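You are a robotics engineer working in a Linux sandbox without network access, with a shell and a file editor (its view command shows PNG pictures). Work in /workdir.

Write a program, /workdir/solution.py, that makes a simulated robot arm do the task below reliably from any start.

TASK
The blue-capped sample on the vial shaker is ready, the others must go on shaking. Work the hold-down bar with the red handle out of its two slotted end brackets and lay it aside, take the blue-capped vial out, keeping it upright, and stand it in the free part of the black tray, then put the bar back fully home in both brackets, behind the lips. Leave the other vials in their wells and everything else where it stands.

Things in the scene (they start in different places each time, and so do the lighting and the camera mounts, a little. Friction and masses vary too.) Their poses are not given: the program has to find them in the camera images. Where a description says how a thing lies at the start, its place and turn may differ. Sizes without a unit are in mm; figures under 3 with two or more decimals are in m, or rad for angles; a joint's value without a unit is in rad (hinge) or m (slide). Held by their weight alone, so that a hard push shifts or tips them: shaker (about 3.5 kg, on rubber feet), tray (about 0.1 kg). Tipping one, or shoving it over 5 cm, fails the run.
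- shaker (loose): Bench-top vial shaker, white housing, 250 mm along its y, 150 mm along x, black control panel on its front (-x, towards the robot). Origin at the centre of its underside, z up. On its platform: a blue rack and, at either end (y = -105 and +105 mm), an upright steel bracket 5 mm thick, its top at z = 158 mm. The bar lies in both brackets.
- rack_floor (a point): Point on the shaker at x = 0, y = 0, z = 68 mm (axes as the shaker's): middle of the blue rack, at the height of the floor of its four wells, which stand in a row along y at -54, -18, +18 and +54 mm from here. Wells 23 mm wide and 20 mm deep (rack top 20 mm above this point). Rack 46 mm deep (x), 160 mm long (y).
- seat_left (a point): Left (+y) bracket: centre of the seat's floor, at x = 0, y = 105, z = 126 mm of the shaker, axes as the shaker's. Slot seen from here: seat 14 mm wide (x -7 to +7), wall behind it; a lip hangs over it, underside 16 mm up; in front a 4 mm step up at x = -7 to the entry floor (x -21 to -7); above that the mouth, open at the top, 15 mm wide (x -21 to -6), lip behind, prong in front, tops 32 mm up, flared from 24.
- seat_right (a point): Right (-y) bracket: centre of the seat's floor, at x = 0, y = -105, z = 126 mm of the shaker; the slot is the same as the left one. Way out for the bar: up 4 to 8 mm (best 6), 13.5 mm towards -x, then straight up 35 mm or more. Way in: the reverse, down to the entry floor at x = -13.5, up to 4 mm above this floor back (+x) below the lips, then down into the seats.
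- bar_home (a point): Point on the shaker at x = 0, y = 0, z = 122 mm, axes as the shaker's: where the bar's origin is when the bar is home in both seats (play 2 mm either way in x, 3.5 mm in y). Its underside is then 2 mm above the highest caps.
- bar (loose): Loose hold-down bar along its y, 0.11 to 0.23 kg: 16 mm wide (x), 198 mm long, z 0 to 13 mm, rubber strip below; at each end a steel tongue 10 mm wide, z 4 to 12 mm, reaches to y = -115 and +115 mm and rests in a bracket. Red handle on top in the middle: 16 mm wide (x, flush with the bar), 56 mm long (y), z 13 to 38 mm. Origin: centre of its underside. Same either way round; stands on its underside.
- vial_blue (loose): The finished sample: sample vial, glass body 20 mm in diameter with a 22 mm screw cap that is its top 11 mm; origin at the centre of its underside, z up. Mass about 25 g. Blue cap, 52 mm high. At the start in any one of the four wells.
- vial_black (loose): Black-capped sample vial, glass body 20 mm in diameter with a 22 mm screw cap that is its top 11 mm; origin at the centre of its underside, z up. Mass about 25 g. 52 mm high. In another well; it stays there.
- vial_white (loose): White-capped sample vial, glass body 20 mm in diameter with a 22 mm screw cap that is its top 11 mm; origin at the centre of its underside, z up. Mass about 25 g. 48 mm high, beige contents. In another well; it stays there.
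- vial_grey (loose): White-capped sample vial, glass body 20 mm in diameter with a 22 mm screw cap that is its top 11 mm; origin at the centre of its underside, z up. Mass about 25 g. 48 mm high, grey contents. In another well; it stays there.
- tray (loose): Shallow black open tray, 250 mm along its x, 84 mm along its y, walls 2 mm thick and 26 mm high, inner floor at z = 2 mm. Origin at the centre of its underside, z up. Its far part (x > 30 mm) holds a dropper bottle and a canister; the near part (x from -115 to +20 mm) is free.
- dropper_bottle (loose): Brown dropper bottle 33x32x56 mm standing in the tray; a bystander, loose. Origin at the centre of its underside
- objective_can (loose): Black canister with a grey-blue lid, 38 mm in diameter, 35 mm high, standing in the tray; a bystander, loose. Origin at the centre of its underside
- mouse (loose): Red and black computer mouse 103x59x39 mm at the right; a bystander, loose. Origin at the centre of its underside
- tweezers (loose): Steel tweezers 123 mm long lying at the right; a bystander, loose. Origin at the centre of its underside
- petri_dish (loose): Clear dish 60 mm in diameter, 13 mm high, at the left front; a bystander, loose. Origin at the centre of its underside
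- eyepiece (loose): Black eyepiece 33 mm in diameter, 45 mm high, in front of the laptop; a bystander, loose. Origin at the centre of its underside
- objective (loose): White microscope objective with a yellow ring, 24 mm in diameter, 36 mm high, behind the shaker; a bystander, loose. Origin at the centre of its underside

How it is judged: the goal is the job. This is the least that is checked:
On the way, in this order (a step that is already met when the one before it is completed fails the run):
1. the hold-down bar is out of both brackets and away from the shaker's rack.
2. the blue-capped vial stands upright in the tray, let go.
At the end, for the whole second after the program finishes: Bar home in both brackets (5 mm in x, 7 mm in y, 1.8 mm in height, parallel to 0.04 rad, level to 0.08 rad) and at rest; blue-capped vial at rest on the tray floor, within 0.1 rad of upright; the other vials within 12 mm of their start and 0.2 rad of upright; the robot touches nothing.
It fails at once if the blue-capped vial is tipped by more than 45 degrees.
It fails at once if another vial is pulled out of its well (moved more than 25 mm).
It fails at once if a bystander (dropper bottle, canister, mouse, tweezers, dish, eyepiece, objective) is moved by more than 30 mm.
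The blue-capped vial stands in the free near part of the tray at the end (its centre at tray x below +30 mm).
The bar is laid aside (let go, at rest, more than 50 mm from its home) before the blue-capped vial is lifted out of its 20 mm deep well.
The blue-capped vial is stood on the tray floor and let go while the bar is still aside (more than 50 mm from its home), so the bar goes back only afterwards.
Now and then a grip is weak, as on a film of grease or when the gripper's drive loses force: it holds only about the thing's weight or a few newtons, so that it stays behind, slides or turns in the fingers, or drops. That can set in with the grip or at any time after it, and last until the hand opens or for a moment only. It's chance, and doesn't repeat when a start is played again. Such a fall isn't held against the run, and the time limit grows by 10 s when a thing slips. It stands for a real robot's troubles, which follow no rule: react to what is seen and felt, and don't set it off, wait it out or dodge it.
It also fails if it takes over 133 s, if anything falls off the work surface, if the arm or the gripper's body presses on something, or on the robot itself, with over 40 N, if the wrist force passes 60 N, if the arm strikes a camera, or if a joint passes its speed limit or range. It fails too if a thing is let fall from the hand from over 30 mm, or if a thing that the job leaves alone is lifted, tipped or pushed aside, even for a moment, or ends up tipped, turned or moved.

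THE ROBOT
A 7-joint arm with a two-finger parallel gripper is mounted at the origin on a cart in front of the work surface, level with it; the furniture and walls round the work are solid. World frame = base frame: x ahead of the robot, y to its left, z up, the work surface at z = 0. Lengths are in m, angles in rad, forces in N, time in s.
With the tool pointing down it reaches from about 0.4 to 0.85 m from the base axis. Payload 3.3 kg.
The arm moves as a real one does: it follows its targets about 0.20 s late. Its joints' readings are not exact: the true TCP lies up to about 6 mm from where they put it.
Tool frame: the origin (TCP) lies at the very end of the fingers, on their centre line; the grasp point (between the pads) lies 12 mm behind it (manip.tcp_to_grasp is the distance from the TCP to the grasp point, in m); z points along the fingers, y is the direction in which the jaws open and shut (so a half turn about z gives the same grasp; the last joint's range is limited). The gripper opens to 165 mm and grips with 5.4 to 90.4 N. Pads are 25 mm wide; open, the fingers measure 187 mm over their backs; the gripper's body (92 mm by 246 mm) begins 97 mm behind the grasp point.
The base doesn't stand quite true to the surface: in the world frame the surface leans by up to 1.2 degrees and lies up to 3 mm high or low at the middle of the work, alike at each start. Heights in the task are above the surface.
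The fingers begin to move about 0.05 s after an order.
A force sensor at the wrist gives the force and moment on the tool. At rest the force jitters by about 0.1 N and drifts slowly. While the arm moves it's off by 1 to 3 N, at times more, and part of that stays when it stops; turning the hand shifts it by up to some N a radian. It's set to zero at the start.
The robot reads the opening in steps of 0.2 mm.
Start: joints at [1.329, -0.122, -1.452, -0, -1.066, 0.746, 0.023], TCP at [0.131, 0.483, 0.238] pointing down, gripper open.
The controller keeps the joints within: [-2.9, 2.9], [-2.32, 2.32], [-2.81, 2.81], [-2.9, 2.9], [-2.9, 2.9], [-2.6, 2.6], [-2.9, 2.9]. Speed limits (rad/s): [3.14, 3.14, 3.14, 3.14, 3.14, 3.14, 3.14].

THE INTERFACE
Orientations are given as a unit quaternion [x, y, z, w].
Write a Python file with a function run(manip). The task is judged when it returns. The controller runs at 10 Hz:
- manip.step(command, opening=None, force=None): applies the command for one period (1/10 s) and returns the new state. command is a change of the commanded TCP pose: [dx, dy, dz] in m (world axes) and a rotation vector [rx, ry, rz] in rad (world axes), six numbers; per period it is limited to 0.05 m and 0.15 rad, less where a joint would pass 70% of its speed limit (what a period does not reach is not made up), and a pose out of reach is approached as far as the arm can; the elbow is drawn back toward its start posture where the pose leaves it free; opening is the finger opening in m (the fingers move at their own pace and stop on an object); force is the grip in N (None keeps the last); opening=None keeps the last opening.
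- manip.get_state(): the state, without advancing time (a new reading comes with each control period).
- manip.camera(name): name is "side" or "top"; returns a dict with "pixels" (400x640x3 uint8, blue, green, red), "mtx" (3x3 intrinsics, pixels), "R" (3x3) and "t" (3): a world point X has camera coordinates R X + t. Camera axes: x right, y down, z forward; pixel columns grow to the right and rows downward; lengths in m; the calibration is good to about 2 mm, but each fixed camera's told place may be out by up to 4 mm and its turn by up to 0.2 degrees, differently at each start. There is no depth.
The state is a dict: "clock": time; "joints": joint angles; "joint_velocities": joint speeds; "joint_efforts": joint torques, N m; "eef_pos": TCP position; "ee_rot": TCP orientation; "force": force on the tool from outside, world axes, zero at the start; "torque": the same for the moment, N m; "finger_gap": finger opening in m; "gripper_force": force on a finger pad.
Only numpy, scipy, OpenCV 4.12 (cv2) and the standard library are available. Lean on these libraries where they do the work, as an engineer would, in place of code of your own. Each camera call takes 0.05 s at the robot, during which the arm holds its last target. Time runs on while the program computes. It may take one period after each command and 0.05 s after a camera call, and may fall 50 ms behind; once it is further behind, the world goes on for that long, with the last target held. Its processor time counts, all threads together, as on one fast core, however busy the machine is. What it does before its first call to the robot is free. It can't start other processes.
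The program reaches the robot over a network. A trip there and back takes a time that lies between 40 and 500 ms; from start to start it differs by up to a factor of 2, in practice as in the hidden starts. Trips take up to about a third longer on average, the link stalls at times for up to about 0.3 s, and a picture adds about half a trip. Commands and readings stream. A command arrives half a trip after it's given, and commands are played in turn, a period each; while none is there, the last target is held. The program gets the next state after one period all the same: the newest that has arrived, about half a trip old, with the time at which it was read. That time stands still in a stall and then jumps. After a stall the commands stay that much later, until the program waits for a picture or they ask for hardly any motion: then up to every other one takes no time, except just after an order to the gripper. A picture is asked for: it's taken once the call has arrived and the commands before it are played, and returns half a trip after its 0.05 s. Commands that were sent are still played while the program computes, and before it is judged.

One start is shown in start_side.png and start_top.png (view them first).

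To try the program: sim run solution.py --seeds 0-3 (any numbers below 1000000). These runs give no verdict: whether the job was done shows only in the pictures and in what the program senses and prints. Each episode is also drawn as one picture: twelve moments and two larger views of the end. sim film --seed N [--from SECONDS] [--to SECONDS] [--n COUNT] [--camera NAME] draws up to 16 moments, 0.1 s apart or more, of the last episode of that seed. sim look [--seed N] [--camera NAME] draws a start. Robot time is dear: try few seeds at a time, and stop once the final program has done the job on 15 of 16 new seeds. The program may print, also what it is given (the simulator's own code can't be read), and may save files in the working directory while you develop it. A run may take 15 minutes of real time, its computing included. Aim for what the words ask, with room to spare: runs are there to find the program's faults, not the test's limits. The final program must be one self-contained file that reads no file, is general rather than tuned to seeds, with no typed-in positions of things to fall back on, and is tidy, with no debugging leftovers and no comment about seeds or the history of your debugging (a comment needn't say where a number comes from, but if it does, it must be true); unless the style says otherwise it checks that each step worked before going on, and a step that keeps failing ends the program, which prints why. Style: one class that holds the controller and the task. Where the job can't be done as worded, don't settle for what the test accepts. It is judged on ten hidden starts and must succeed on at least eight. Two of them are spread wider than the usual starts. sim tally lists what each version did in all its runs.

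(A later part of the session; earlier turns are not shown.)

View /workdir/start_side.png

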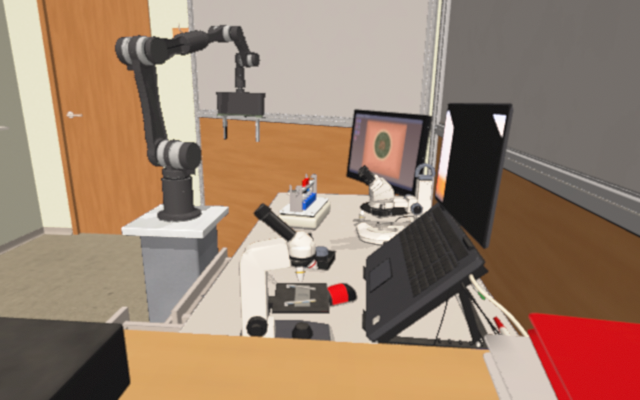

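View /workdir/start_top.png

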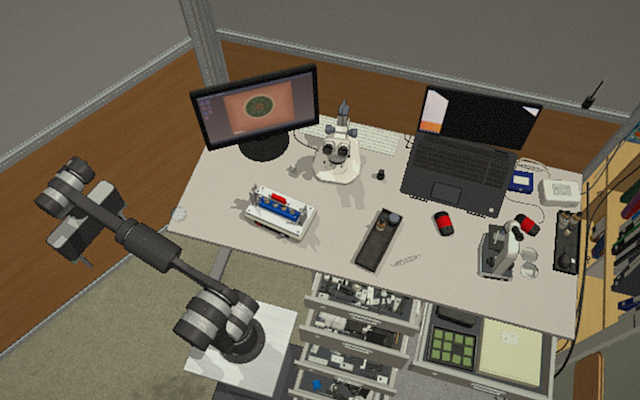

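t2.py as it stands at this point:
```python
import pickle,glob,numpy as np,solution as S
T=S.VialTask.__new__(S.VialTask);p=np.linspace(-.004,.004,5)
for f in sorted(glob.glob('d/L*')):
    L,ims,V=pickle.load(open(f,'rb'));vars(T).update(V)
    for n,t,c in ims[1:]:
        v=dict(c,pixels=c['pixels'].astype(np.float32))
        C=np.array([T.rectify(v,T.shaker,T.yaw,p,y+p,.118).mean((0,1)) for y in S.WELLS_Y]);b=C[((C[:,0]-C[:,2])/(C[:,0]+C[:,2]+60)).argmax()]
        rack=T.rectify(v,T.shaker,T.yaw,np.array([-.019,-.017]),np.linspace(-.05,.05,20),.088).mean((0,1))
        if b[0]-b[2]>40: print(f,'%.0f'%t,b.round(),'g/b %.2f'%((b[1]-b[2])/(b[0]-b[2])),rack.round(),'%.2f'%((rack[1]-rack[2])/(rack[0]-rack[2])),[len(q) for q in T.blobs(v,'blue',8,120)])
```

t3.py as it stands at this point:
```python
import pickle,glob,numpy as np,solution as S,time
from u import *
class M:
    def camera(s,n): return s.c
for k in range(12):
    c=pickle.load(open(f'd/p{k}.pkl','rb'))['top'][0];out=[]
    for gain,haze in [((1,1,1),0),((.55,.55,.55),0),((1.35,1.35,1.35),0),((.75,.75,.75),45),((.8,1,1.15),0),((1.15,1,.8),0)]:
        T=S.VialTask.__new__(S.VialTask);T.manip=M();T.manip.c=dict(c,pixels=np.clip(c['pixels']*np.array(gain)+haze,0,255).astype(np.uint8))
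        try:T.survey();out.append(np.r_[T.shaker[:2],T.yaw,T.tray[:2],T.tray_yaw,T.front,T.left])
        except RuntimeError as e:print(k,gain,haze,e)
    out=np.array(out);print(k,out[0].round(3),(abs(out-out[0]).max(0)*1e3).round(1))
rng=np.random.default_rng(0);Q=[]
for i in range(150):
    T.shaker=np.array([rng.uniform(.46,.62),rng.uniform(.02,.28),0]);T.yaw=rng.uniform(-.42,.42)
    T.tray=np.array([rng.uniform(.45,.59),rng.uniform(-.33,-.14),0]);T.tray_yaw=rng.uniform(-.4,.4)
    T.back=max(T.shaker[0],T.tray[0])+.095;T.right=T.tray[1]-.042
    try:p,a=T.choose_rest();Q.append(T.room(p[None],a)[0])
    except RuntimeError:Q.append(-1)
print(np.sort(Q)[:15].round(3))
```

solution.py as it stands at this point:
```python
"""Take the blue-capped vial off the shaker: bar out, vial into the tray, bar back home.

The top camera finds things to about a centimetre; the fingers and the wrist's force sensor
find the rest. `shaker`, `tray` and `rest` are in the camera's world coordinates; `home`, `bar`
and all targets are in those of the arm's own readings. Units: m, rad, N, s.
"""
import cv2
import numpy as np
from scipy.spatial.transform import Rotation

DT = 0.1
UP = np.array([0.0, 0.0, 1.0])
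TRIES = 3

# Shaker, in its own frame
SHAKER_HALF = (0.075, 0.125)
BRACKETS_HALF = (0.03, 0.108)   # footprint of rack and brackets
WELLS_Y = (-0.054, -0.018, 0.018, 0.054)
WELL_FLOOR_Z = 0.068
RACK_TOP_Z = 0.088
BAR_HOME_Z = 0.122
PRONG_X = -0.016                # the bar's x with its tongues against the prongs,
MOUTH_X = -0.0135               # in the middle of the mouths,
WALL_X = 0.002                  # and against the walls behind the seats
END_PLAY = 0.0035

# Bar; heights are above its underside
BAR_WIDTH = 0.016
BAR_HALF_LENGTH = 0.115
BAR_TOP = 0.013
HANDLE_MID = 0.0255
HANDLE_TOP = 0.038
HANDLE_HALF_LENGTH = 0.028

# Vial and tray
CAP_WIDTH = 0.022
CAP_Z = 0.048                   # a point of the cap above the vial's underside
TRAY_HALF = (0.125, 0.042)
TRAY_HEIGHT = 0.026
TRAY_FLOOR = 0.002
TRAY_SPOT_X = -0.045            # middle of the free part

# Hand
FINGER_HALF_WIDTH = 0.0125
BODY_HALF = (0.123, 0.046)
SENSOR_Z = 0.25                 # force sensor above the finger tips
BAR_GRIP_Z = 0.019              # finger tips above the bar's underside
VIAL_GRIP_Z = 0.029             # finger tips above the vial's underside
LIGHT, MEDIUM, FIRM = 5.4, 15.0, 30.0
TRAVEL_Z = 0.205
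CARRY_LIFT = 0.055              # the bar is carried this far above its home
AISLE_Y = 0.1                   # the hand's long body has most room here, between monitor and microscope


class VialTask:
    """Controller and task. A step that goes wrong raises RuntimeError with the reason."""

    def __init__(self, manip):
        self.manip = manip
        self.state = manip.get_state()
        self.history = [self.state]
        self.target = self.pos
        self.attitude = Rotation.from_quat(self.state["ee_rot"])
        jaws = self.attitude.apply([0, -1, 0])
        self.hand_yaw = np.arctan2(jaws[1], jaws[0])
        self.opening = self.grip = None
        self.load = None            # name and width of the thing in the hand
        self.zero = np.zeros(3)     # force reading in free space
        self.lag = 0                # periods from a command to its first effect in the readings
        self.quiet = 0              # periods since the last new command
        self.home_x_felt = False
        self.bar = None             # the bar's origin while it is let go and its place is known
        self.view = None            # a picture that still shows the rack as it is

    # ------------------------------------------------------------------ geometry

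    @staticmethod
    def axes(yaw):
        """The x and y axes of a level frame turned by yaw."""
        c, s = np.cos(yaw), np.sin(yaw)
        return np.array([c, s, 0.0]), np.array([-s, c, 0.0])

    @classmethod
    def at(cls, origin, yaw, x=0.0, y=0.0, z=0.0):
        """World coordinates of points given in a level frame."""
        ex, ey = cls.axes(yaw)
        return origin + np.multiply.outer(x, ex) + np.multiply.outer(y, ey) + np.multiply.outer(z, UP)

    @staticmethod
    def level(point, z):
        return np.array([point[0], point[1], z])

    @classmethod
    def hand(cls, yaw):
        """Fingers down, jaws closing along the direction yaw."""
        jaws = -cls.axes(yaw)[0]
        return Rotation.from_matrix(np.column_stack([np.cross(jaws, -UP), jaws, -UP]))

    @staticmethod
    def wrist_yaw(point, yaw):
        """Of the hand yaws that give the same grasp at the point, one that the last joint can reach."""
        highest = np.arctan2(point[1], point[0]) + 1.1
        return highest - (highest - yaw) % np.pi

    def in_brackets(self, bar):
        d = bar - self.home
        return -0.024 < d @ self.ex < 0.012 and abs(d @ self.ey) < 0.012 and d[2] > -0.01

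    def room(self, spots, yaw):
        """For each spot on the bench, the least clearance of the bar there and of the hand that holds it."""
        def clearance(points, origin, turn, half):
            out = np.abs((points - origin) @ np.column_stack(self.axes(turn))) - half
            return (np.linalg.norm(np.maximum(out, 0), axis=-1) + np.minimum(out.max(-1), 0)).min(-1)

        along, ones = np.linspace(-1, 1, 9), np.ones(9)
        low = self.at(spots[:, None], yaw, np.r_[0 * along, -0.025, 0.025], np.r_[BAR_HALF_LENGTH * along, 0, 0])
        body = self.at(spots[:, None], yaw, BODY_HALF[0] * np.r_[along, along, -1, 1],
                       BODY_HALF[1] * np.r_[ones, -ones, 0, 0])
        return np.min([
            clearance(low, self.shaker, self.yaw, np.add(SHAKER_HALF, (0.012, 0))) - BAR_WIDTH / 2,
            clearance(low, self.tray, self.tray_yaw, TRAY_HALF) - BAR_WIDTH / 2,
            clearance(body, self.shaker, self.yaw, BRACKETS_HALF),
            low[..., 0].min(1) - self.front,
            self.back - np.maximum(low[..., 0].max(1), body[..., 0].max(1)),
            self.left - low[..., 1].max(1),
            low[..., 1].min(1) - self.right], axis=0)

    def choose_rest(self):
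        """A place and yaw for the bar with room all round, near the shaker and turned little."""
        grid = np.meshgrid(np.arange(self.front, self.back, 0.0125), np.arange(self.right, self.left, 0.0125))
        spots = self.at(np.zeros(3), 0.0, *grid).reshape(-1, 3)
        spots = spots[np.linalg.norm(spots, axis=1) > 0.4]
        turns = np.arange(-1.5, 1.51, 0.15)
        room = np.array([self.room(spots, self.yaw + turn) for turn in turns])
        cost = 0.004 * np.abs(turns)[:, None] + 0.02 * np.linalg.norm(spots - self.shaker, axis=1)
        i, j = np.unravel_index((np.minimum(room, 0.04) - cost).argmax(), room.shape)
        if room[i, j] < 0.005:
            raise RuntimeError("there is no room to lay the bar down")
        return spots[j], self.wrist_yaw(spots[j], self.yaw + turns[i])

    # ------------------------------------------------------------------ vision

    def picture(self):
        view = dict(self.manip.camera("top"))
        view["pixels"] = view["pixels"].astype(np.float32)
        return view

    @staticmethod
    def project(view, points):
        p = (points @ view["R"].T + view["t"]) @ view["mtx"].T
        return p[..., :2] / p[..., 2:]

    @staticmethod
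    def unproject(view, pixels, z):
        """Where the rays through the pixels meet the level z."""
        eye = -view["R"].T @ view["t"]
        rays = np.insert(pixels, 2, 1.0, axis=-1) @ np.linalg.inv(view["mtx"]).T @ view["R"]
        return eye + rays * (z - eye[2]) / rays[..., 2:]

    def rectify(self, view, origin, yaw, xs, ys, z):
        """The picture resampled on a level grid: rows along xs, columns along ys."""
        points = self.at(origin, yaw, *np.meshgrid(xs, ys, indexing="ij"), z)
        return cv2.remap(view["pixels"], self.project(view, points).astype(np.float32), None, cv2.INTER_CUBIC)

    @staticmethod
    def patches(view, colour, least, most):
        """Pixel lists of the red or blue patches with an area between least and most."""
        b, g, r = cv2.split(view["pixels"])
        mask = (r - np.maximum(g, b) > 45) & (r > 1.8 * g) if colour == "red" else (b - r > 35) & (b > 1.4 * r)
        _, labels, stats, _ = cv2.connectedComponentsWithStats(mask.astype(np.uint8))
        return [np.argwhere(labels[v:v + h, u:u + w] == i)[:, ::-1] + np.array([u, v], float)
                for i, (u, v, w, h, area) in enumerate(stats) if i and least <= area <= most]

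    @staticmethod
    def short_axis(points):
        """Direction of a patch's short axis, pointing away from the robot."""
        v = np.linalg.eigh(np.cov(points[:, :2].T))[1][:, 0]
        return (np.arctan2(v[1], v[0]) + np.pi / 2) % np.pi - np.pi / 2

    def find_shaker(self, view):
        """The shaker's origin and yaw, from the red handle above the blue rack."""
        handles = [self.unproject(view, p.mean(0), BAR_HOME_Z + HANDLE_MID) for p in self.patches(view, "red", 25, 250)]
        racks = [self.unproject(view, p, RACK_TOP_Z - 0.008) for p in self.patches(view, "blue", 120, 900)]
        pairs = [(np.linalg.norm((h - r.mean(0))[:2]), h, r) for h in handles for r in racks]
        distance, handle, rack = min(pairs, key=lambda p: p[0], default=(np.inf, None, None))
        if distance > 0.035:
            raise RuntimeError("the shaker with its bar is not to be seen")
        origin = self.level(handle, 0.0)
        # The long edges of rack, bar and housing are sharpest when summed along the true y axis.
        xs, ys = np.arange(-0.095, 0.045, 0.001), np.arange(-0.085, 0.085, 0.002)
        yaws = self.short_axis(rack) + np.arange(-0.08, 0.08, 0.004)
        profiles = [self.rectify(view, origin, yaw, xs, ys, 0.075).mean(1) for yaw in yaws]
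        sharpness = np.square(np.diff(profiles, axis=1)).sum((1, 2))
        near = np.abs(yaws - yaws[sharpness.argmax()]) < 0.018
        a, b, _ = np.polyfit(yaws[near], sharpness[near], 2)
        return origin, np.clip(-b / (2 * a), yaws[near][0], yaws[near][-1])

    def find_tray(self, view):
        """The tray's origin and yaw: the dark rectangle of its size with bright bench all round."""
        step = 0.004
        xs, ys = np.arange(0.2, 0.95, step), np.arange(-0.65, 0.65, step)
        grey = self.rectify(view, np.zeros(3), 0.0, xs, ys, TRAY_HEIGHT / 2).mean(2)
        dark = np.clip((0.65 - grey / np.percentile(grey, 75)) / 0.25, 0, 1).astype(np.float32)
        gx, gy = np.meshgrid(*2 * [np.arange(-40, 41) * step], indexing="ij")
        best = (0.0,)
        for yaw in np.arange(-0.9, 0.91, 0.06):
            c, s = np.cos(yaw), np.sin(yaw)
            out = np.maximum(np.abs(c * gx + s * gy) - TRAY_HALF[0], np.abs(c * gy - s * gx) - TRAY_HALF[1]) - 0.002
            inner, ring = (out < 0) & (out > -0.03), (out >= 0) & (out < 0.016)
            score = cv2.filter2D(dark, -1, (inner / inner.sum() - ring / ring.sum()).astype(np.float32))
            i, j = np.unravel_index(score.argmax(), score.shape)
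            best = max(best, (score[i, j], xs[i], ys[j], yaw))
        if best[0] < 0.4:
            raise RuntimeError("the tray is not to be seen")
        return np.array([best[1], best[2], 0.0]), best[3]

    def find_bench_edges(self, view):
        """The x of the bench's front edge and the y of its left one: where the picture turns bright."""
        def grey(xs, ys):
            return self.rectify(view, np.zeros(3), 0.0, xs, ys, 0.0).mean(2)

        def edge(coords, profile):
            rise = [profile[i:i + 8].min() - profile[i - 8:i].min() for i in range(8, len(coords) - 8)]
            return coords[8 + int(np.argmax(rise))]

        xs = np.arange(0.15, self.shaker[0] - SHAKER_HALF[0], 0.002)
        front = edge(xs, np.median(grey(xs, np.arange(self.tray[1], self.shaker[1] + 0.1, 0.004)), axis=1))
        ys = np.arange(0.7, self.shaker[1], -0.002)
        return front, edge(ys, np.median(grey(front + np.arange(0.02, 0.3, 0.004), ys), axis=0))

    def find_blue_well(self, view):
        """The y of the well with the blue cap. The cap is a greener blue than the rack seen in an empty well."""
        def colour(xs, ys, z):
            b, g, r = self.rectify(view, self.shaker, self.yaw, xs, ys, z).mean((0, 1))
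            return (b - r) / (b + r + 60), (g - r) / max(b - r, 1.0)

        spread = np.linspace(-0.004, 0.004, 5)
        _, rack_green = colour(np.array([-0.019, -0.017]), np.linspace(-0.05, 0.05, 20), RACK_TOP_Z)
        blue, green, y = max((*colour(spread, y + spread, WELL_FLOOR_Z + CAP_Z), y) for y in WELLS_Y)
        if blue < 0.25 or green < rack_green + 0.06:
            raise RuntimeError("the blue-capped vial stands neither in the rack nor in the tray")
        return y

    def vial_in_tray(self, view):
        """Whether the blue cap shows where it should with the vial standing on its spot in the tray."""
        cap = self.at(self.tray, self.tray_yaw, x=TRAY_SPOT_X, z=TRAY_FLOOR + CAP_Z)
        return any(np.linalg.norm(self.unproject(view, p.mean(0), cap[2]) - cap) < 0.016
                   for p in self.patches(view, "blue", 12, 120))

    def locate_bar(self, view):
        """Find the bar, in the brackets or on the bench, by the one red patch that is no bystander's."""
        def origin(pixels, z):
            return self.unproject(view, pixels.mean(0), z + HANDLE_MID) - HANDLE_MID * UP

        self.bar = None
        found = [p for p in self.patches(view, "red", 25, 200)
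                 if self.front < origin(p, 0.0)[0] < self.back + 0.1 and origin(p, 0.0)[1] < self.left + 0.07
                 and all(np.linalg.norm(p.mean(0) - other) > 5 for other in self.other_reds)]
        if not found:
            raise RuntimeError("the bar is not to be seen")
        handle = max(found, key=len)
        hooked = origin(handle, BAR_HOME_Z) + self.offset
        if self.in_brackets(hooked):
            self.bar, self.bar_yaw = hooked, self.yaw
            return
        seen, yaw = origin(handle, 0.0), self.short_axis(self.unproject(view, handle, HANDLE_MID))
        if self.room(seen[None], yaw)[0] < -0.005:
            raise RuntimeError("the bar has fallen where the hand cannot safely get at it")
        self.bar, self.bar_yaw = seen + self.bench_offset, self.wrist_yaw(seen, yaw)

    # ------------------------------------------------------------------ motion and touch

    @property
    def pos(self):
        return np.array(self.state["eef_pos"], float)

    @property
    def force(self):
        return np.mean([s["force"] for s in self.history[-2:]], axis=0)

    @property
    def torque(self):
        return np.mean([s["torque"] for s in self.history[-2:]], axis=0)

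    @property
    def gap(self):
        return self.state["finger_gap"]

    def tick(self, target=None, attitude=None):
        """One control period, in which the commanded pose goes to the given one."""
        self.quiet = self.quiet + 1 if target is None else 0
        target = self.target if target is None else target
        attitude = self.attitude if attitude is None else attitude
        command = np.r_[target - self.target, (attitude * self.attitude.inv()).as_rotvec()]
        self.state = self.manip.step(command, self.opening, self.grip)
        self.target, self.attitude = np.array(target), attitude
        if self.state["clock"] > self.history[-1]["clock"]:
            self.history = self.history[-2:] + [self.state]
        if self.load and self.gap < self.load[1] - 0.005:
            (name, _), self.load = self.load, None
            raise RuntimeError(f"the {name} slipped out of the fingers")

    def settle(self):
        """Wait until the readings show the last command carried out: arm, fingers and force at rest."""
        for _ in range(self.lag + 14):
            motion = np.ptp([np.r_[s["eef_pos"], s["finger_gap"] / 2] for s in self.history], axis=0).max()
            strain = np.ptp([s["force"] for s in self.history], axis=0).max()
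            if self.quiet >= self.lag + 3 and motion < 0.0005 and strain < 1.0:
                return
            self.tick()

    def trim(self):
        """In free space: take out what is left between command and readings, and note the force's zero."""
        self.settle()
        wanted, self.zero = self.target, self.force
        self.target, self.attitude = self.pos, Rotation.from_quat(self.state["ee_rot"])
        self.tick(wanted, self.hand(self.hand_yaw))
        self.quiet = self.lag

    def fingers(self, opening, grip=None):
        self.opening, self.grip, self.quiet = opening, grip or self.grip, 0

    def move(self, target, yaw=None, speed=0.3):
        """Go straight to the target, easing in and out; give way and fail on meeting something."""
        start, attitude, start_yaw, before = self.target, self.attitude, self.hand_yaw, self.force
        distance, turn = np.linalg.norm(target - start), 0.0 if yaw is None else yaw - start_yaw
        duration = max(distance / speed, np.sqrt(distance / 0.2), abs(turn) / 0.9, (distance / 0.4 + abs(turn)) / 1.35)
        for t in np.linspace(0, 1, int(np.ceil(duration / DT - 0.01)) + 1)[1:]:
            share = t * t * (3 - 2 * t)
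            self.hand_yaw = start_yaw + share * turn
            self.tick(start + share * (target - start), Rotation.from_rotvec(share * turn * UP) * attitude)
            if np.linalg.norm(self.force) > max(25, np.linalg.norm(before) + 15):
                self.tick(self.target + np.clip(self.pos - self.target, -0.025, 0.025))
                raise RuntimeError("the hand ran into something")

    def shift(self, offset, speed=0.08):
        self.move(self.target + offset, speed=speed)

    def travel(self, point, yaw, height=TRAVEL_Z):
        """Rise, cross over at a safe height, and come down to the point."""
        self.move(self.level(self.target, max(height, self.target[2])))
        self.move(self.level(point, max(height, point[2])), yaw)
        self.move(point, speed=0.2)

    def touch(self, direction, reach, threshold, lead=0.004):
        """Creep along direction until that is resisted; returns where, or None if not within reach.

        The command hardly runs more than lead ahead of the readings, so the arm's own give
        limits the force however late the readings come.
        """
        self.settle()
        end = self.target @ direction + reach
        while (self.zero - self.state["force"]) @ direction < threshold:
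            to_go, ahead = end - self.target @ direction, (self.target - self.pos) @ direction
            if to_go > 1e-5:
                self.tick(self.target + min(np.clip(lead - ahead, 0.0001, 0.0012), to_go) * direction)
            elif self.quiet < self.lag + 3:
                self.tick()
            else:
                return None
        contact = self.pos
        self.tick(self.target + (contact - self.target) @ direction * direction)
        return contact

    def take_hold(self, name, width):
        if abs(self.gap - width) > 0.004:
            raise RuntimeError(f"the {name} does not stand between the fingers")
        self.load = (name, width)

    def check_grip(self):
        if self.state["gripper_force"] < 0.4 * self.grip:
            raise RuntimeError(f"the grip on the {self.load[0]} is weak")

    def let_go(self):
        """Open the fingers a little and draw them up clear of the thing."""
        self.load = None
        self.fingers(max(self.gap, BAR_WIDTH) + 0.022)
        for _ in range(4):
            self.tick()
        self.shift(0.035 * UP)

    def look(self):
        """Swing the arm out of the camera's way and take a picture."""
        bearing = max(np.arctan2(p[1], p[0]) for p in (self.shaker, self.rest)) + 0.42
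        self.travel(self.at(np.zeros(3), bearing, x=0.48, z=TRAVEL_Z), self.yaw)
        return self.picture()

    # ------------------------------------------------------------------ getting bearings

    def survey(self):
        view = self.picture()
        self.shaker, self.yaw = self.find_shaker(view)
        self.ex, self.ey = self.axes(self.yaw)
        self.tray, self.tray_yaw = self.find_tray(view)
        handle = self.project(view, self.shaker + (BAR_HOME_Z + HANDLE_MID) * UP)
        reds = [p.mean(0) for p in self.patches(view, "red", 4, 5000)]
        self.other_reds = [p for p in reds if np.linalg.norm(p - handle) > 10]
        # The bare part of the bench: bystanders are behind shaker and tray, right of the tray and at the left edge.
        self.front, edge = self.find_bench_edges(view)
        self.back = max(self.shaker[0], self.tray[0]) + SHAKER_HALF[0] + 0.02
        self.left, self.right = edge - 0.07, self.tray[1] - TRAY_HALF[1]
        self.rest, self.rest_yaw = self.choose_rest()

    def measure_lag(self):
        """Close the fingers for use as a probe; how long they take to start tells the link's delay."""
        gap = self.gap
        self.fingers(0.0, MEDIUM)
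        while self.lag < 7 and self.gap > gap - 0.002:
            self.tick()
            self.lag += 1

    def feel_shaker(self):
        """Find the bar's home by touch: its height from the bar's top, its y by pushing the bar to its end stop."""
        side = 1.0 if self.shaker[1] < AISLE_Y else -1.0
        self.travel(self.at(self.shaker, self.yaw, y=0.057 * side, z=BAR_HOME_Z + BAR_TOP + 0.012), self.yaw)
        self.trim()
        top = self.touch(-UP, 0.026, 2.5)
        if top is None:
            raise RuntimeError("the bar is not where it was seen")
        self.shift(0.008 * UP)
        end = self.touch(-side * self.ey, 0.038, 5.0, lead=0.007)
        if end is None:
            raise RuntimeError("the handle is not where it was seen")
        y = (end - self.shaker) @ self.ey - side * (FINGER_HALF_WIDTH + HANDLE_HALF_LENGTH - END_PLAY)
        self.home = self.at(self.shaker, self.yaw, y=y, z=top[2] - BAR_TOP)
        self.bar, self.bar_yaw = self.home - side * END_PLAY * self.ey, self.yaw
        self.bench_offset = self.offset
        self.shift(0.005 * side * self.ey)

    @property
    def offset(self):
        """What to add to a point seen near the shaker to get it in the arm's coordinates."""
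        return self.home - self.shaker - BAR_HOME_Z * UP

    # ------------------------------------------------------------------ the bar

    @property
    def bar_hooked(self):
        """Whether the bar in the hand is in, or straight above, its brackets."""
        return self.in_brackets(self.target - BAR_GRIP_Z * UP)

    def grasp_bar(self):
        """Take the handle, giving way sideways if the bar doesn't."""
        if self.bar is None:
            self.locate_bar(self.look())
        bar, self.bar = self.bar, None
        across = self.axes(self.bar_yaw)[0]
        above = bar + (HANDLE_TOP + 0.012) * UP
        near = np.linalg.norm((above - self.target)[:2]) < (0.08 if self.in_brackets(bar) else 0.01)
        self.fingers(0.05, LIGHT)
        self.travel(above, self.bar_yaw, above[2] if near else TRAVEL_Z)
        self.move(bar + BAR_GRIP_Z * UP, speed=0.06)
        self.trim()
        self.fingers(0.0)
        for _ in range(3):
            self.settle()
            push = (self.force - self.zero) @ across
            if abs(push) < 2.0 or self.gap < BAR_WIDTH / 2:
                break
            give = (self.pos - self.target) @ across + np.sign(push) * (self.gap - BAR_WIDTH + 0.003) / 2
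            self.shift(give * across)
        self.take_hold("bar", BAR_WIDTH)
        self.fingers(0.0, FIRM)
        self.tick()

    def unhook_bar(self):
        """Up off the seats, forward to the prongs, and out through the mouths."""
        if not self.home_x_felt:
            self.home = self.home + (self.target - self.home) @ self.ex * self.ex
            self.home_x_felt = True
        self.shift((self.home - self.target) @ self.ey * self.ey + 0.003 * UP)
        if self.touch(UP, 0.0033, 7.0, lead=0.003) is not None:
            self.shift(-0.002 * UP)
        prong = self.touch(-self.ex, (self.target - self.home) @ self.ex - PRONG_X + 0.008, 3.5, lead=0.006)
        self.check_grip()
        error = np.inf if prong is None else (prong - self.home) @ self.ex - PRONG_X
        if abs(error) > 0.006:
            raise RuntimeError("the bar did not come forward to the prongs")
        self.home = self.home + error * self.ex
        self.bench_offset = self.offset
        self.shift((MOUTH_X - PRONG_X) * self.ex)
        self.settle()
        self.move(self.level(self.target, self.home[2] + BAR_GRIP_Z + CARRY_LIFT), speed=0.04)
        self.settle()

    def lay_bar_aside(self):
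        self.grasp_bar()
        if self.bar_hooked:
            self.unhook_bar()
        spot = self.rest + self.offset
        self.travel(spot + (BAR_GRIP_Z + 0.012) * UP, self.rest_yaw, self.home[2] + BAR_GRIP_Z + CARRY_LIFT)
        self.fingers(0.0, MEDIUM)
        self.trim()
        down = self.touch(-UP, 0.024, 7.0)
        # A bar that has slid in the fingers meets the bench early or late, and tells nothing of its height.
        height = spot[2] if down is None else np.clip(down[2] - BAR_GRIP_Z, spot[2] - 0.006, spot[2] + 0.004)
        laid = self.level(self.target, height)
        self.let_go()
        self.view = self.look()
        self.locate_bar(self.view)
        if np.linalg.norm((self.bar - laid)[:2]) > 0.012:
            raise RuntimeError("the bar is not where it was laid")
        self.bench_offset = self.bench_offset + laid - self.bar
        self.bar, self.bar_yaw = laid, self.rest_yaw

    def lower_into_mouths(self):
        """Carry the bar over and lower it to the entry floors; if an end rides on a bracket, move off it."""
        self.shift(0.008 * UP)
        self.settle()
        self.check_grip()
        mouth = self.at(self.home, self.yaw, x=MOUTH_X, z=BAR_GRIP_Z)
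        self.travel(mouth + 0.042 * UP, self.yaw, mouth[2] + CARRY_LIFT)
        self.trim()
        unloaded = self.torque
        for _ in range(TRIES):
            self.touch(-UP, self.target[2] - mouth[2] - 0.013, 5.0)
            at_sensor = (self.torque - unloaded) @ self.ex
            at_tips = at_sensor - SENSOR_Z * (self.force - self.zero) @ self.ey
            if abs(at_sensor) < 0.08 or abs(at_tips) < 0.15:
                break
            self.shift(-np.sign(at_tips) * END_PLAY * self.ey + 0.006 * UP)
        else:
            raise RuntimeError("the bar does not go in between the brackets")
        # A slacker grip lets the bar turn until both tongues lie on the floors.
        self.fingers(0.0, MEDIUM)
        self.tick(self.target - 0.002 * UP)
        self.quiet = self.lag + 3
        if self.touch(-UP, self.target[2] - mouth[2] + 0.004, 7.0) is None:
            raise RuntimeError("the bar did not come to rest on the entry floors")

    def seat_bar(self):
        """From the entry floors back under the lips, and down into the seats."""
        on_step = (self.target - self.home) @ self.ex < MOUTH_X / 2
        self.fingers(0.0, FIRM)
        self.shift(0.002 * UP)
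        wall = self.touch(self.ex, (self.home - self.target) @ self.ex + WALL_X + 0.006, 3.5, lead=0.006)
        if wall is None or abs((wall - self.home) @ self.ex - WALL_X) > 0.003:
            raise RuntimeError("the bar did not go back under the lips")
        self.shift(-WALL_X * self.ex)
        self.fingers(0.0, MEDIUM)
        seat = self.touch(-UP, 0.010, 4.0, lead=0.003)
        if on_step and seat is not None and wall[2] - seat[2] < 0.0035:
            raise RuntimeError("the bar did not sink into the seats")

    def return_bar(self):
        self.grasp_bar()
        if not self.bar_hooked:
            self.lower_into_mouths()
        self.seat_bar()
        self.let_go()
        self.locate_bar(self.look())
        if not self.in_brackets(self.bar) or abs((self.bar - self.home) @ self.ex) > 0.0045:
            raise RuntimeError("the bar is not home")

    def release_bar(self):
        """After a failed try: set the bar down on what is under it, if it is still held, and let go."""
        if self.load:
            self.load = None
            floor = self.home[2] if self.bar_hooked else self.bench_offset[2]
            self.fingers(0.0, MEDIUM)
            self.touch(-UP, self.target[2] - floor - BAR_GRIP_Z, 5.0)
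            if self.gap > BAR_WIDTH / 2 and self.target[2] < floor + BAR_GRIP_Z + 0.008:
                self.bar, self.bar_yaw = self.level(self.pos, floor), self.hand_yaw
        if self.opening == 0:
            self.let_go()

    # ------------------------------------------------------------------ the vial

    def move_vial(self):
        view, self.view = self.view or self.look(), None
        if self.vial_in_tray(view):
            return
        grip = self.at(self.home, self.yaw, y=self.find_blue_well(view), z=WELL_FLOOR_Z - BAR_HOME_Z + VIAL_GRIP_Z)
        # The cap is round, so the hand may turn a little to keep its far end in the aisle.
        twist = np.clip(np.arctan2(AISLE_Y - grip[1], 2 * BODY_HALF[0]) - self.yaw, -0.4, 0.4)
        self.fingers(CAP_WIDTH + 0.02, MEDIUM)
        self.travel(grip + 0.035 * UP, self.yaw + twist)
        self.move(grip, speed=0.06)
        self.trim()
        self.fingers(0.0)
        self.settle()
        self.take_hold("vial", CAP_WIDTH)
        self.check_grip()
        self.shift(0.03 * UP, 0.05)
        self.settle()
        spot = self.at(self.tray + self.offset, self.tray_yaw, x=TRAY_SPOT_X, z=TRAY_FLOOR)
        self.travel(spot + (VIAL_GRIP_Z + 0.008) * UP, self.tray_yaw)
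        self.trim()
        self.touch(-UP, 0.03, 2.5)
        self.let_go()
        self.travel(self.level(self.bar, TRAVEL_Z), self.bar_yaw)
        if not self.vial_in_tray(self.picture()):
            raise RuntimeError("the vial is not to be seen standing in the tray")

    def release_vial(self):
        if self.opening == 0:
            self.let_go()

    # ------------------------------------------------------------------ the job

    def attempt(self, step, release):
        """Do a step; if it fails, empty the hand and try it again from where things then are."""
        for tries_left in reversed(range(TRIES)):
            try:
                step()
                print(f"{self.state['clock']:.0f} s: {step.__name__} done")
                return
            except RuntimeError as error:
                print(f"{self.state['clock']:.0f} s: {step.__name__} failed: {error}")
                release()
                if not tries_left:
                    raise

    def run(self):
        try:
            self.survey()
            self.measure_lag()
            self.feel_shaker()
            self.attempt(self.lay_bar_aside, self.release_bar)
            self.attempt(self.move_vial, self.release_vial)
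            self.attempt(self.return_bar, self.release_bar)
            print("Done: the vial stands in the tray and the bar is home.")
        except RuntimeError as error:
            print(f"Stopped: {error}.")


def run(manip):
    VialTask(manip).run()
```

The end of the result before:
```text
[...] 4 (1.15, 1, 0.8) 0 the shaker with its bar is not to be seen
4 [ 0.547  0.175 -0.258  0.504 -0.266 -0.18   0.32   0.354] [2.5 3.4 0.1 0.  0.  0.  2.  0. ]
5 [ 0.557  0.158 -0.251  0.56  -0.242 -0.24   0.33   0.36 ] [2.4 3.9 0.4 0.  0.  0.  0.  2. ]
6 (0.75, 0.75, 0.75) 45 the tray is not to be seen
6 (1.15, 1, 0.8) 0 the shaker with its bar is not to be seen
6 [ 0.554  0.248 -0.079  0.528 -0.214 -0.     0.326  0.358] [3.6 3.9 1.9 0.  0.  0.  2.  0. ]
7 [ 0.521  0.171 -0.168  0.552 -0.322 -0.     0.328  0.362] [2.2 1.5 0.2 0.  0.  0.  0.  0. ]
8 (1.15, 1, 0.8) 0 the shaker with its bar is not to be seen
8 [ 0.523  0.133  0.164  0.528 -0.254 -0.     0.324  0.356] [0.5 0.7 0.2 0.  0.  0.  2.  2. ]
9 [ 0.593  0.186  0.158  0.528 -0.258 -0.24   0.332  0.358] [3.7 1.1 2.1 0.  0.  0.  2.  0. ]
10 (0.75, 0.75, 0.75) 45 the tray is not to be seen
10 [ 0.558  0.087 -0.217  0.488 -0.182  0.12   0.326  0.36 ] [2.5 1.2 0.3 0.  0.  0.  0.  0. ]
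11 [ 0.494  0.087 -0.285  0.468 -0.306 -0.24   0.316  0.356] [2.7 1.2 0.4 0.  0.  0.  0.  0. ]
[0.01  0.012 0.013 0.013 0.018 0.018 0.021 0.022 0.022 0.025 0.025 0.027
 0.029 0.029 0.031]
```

```bash
cd /workdir; python3 - <<'E'
s=open('solution.py').read()
def rep(a,b):
    global s
    assert s.count(a)==1,(s.count(a),a); s=s.replace(a,b)
rep('''    def picture(self):
        view = dict(self.manip.camera("top"))
        view["pixels"] = view["pixels"].astype(np.float32)
        return view
''','''    def picture(self):
        """The top camera's view, with the darkest things made black and the bench a light grey."""
        view = dict(self.manip.camera("top"))
        view["pixels"] = view["pixels"].astype(np.float32)
        if self.levels is None:
            reach = self.rectify(view, np.zeros(3), 0.0, np.arange(0.35, 0.85, 0.005), np.arange(-0.5, 0.5, 0.005), 0.0)
            self.levels = np.percentile(reach, [2, 65], axis=(0, 1)).astype(np.float32)
        black, bench = self.levels
        view["pixels"] = np.maximum(15 + 185 * (view["pixels"] - black.mean()) / (bench - black.mean()), 0)
        return view
''')
rep("        self.home_x_felt = False\n","        self.levels = None          # colours of black and of the bench in the first picture\n        self.home_x_felt = False\n")
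rep('''        self.tick(self.target - 0.002 * UP)
        self.quiet = self.lag + 3
''','')
rep('''        if not self.vial_in_tray(self.picture()):
            raise RuntimeError("the vial is not to be seen standing in the tray")''','''        if not (self.vial_in_tray(self.picture()) or self.vial_in_tray(self.look())):
            raise RuntimeError("the vial is not standing in the tray")''')
open('solution.py','w').write(s)
E
python3 t3.py
cat > t2.py <<'E'
import pickle,glob,numpy as np,solution as S
class M:
    def camera(s,n): return s.c
for f in sorted(glob.glob('d/L*')):
    L,ims,V=pickle.load(open(f,'rb'));T=S.VialTask.__new__(S.VialTask);T.levels=None;T.manip=M();T.manip.c=ims[0][2];T.survey();T.home=V['home'];T.bench_offset=T.offset
    for n,t,c in ims[1:]:
        T.manip.c=c;v=T.picture();o=[]
        try:o.append(T.find_blue_well(v))
        except RuntimeError:o.append(None)
        try:T.locate_bar(v);o.append(((T.bar-T.home)*1e3).round())
        except RuntimeError as e:o.append(str(e))
        print(f,int(t),o,T.vial_in_tray(v))
E
sed -i 's/T.manip=M();T.manip.c=dict/T.levels=None;T.manip=M();T.manip.c=dict/' t3.py; python3 t3.py; python3 t2.py
```

```text
0 [ 0.519  0.118  0.254  0.496 -0.282  0.3    0.322  0.364] [0.1 0.4 0.2 0.  0.  0.  0.  2. ]
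1 [ 0.52   0.056 -0.293  0.54  -0.242  0.06   0.328  0.356] [0.  0.  0.4 0.  0.  0.  0.  0. ]
2 [ 0.489  0.174  0.046  0.492 -0.258  0.12   0.324  0.354] [0.4 0.5 0.6 0.  0.  0.  0.  2. ]
3 [ 0.589  0.181 -0.137  0.468 -0.182 -0.3    0.324  0.354] [0.5 0.4 0.1 0.  0.  0.  0.  0. ]
4 [ 0.547  0.175 -0.258  0.504 -0.266 -0.18   0.32   0.354] [0.9 0.2 0.1 0.  0.  0.  2.  0. ]
5 [ 0.557  0.158 -0.251  0.56  -0.242 -0.24   0.33   0.36 ] [0.2 0.4 0.4 0.  0.  0.  0.  2. ]
6 [ 0.553  0.249 -0.078  0.528 -0.214 -0.     0.326  0.358] [0.7 0.6 0.4 0.  0.  0.  2.  0. ]
7 [ 0.522  0.171 -0.168  0.552 -0.322 -0.     0.328  0.362] [0.  0.  0.1 0.  0.  0.  0.  0. ]
8 [ 0.523  0.133  0.164  0.528 -0.254 -0.     0.324  0.356] [0.2 0.4 0.2 0.  0.  0.  2.  2. ]
9 [ 0.593  0.186  0.158  0.528 -0.258 -0.24   0.332  0.358] [0.3 0.1 0.5 0.  0.  0.  2.  0. ]
10 [ 0.558  0.088 -0.216  0.488 -0.182  0.12   0.326  0.36 ] [0.5 0.8 0.2 0.  0.  0.  0.  0. ]
11 [ 0.494  0.087 -0.284  0.468 -0.306 -0.24   0.316  0.356] [0.1 0.2 0.1 0.  0.  0.  0.  0. ]
[0.01  0.012 0.013 0.013 0.018 0.018 0.021 0.022 0.022 0.025 0.025 0.027
 0.029 0.029 0.031]
d/L0546.pkl 38 [-0.054, array([ -89., -232., -122.])] False
d/L0546.pkl 48 [-0.054, array([ -89., -232., -122.])] False
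d/L0546.pkl 66 [None, array([ -90., -230., -122.])] True
d/L0546.pkl 92 [None, array([ 1.,  0., -0.])] True
d/L1675.pkl 42 [-0.054, array([ -81., -285., -122.])] False
d/L1675.pkl 59 [None, array([ -82., -285., -122.])] True
d/L1675.pkl 83 [None, array([ 0., -2., -0.])] True
d/L2611.pkl 39 [0.054, array([-185.,  -69., -122.])] False
d/L2611.pkl 57 [None, array([-185.,  -69., -122.])] True
d/L2611.pkl 81 [None, array([ 0.,  0., -0.])] True
d/L2786.pkl 37 [-0.018, array([-110., -213., -122.])] False
d/L2786.pkl 80 [None, array([-0., -0., -0.])] True
d/L3181.pkl 41 [0.018, array([ -44.,  216., -122.])] False
d/L3181.pkl 86 [None, array([-1., -3., -0.])] True
d/L3302.pkl 35 [0.054, array([ -99., -208., -122.])] False
d/L3302.pkl 45 [0.054, array([ -99., -208., -122.])] False
d/L6617.pkl 37 [-0.018, array([-153., -265., -122.])] False
d/L6617.pkl 53 [None, array([-153., -265., -122.])] True
d/L6617.pkl 75 [None, array([-9., -0., -0.])] True
d/L7802.pkl 37 [0.054, array([ -52., -241., -122.])] False
d/L7802.pkl 54 [0.054, array([ -52., -241., -122.])] True
d/L7802.pkl 65 [None, 'the bar has fallen where the hand cannot safely get at it'] True
d/L7802.pkl 77 [None, 'the bar has fallen where the hand cannot safely get at it'] True
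d/L8220.pkl 42 [0.018, array([-153., -189., -122.])] False
d/L8220.pkl 61 [None, array([-154., -190., -122.])] True
d/L8220.pkl 88 [None, array([-0., -0., -0.])] True
d/L8841.pkl 36 [0.054, array([-200.,    1., -122.])] False
d/L8841.pkl 51 [None, array([-199.,    1., -122.])] False
d/L8841.pkl 59 [None, array([-199.,    1., -122.])] False
Traceback (most recent call last):
  File "/workdir/t3.py", line 9, in <module>
    try:T.survey();out.append(np.r_[T.shaker[:2],T.yaw,T.tray[:2],T.tray_yaw,T.front,T.left])
        ~~~~~~~~^^
  File "/workdir/solution.py", line 398, in survey
    view = self.picture()
  File "/workdir/solution.py", line 148, in picture
    if self.levels is None:
       ^^^^^^^^^^^
AttributeError: 'VialTask' object has no attribute 'levels'. Did you mean: 'level'?
```

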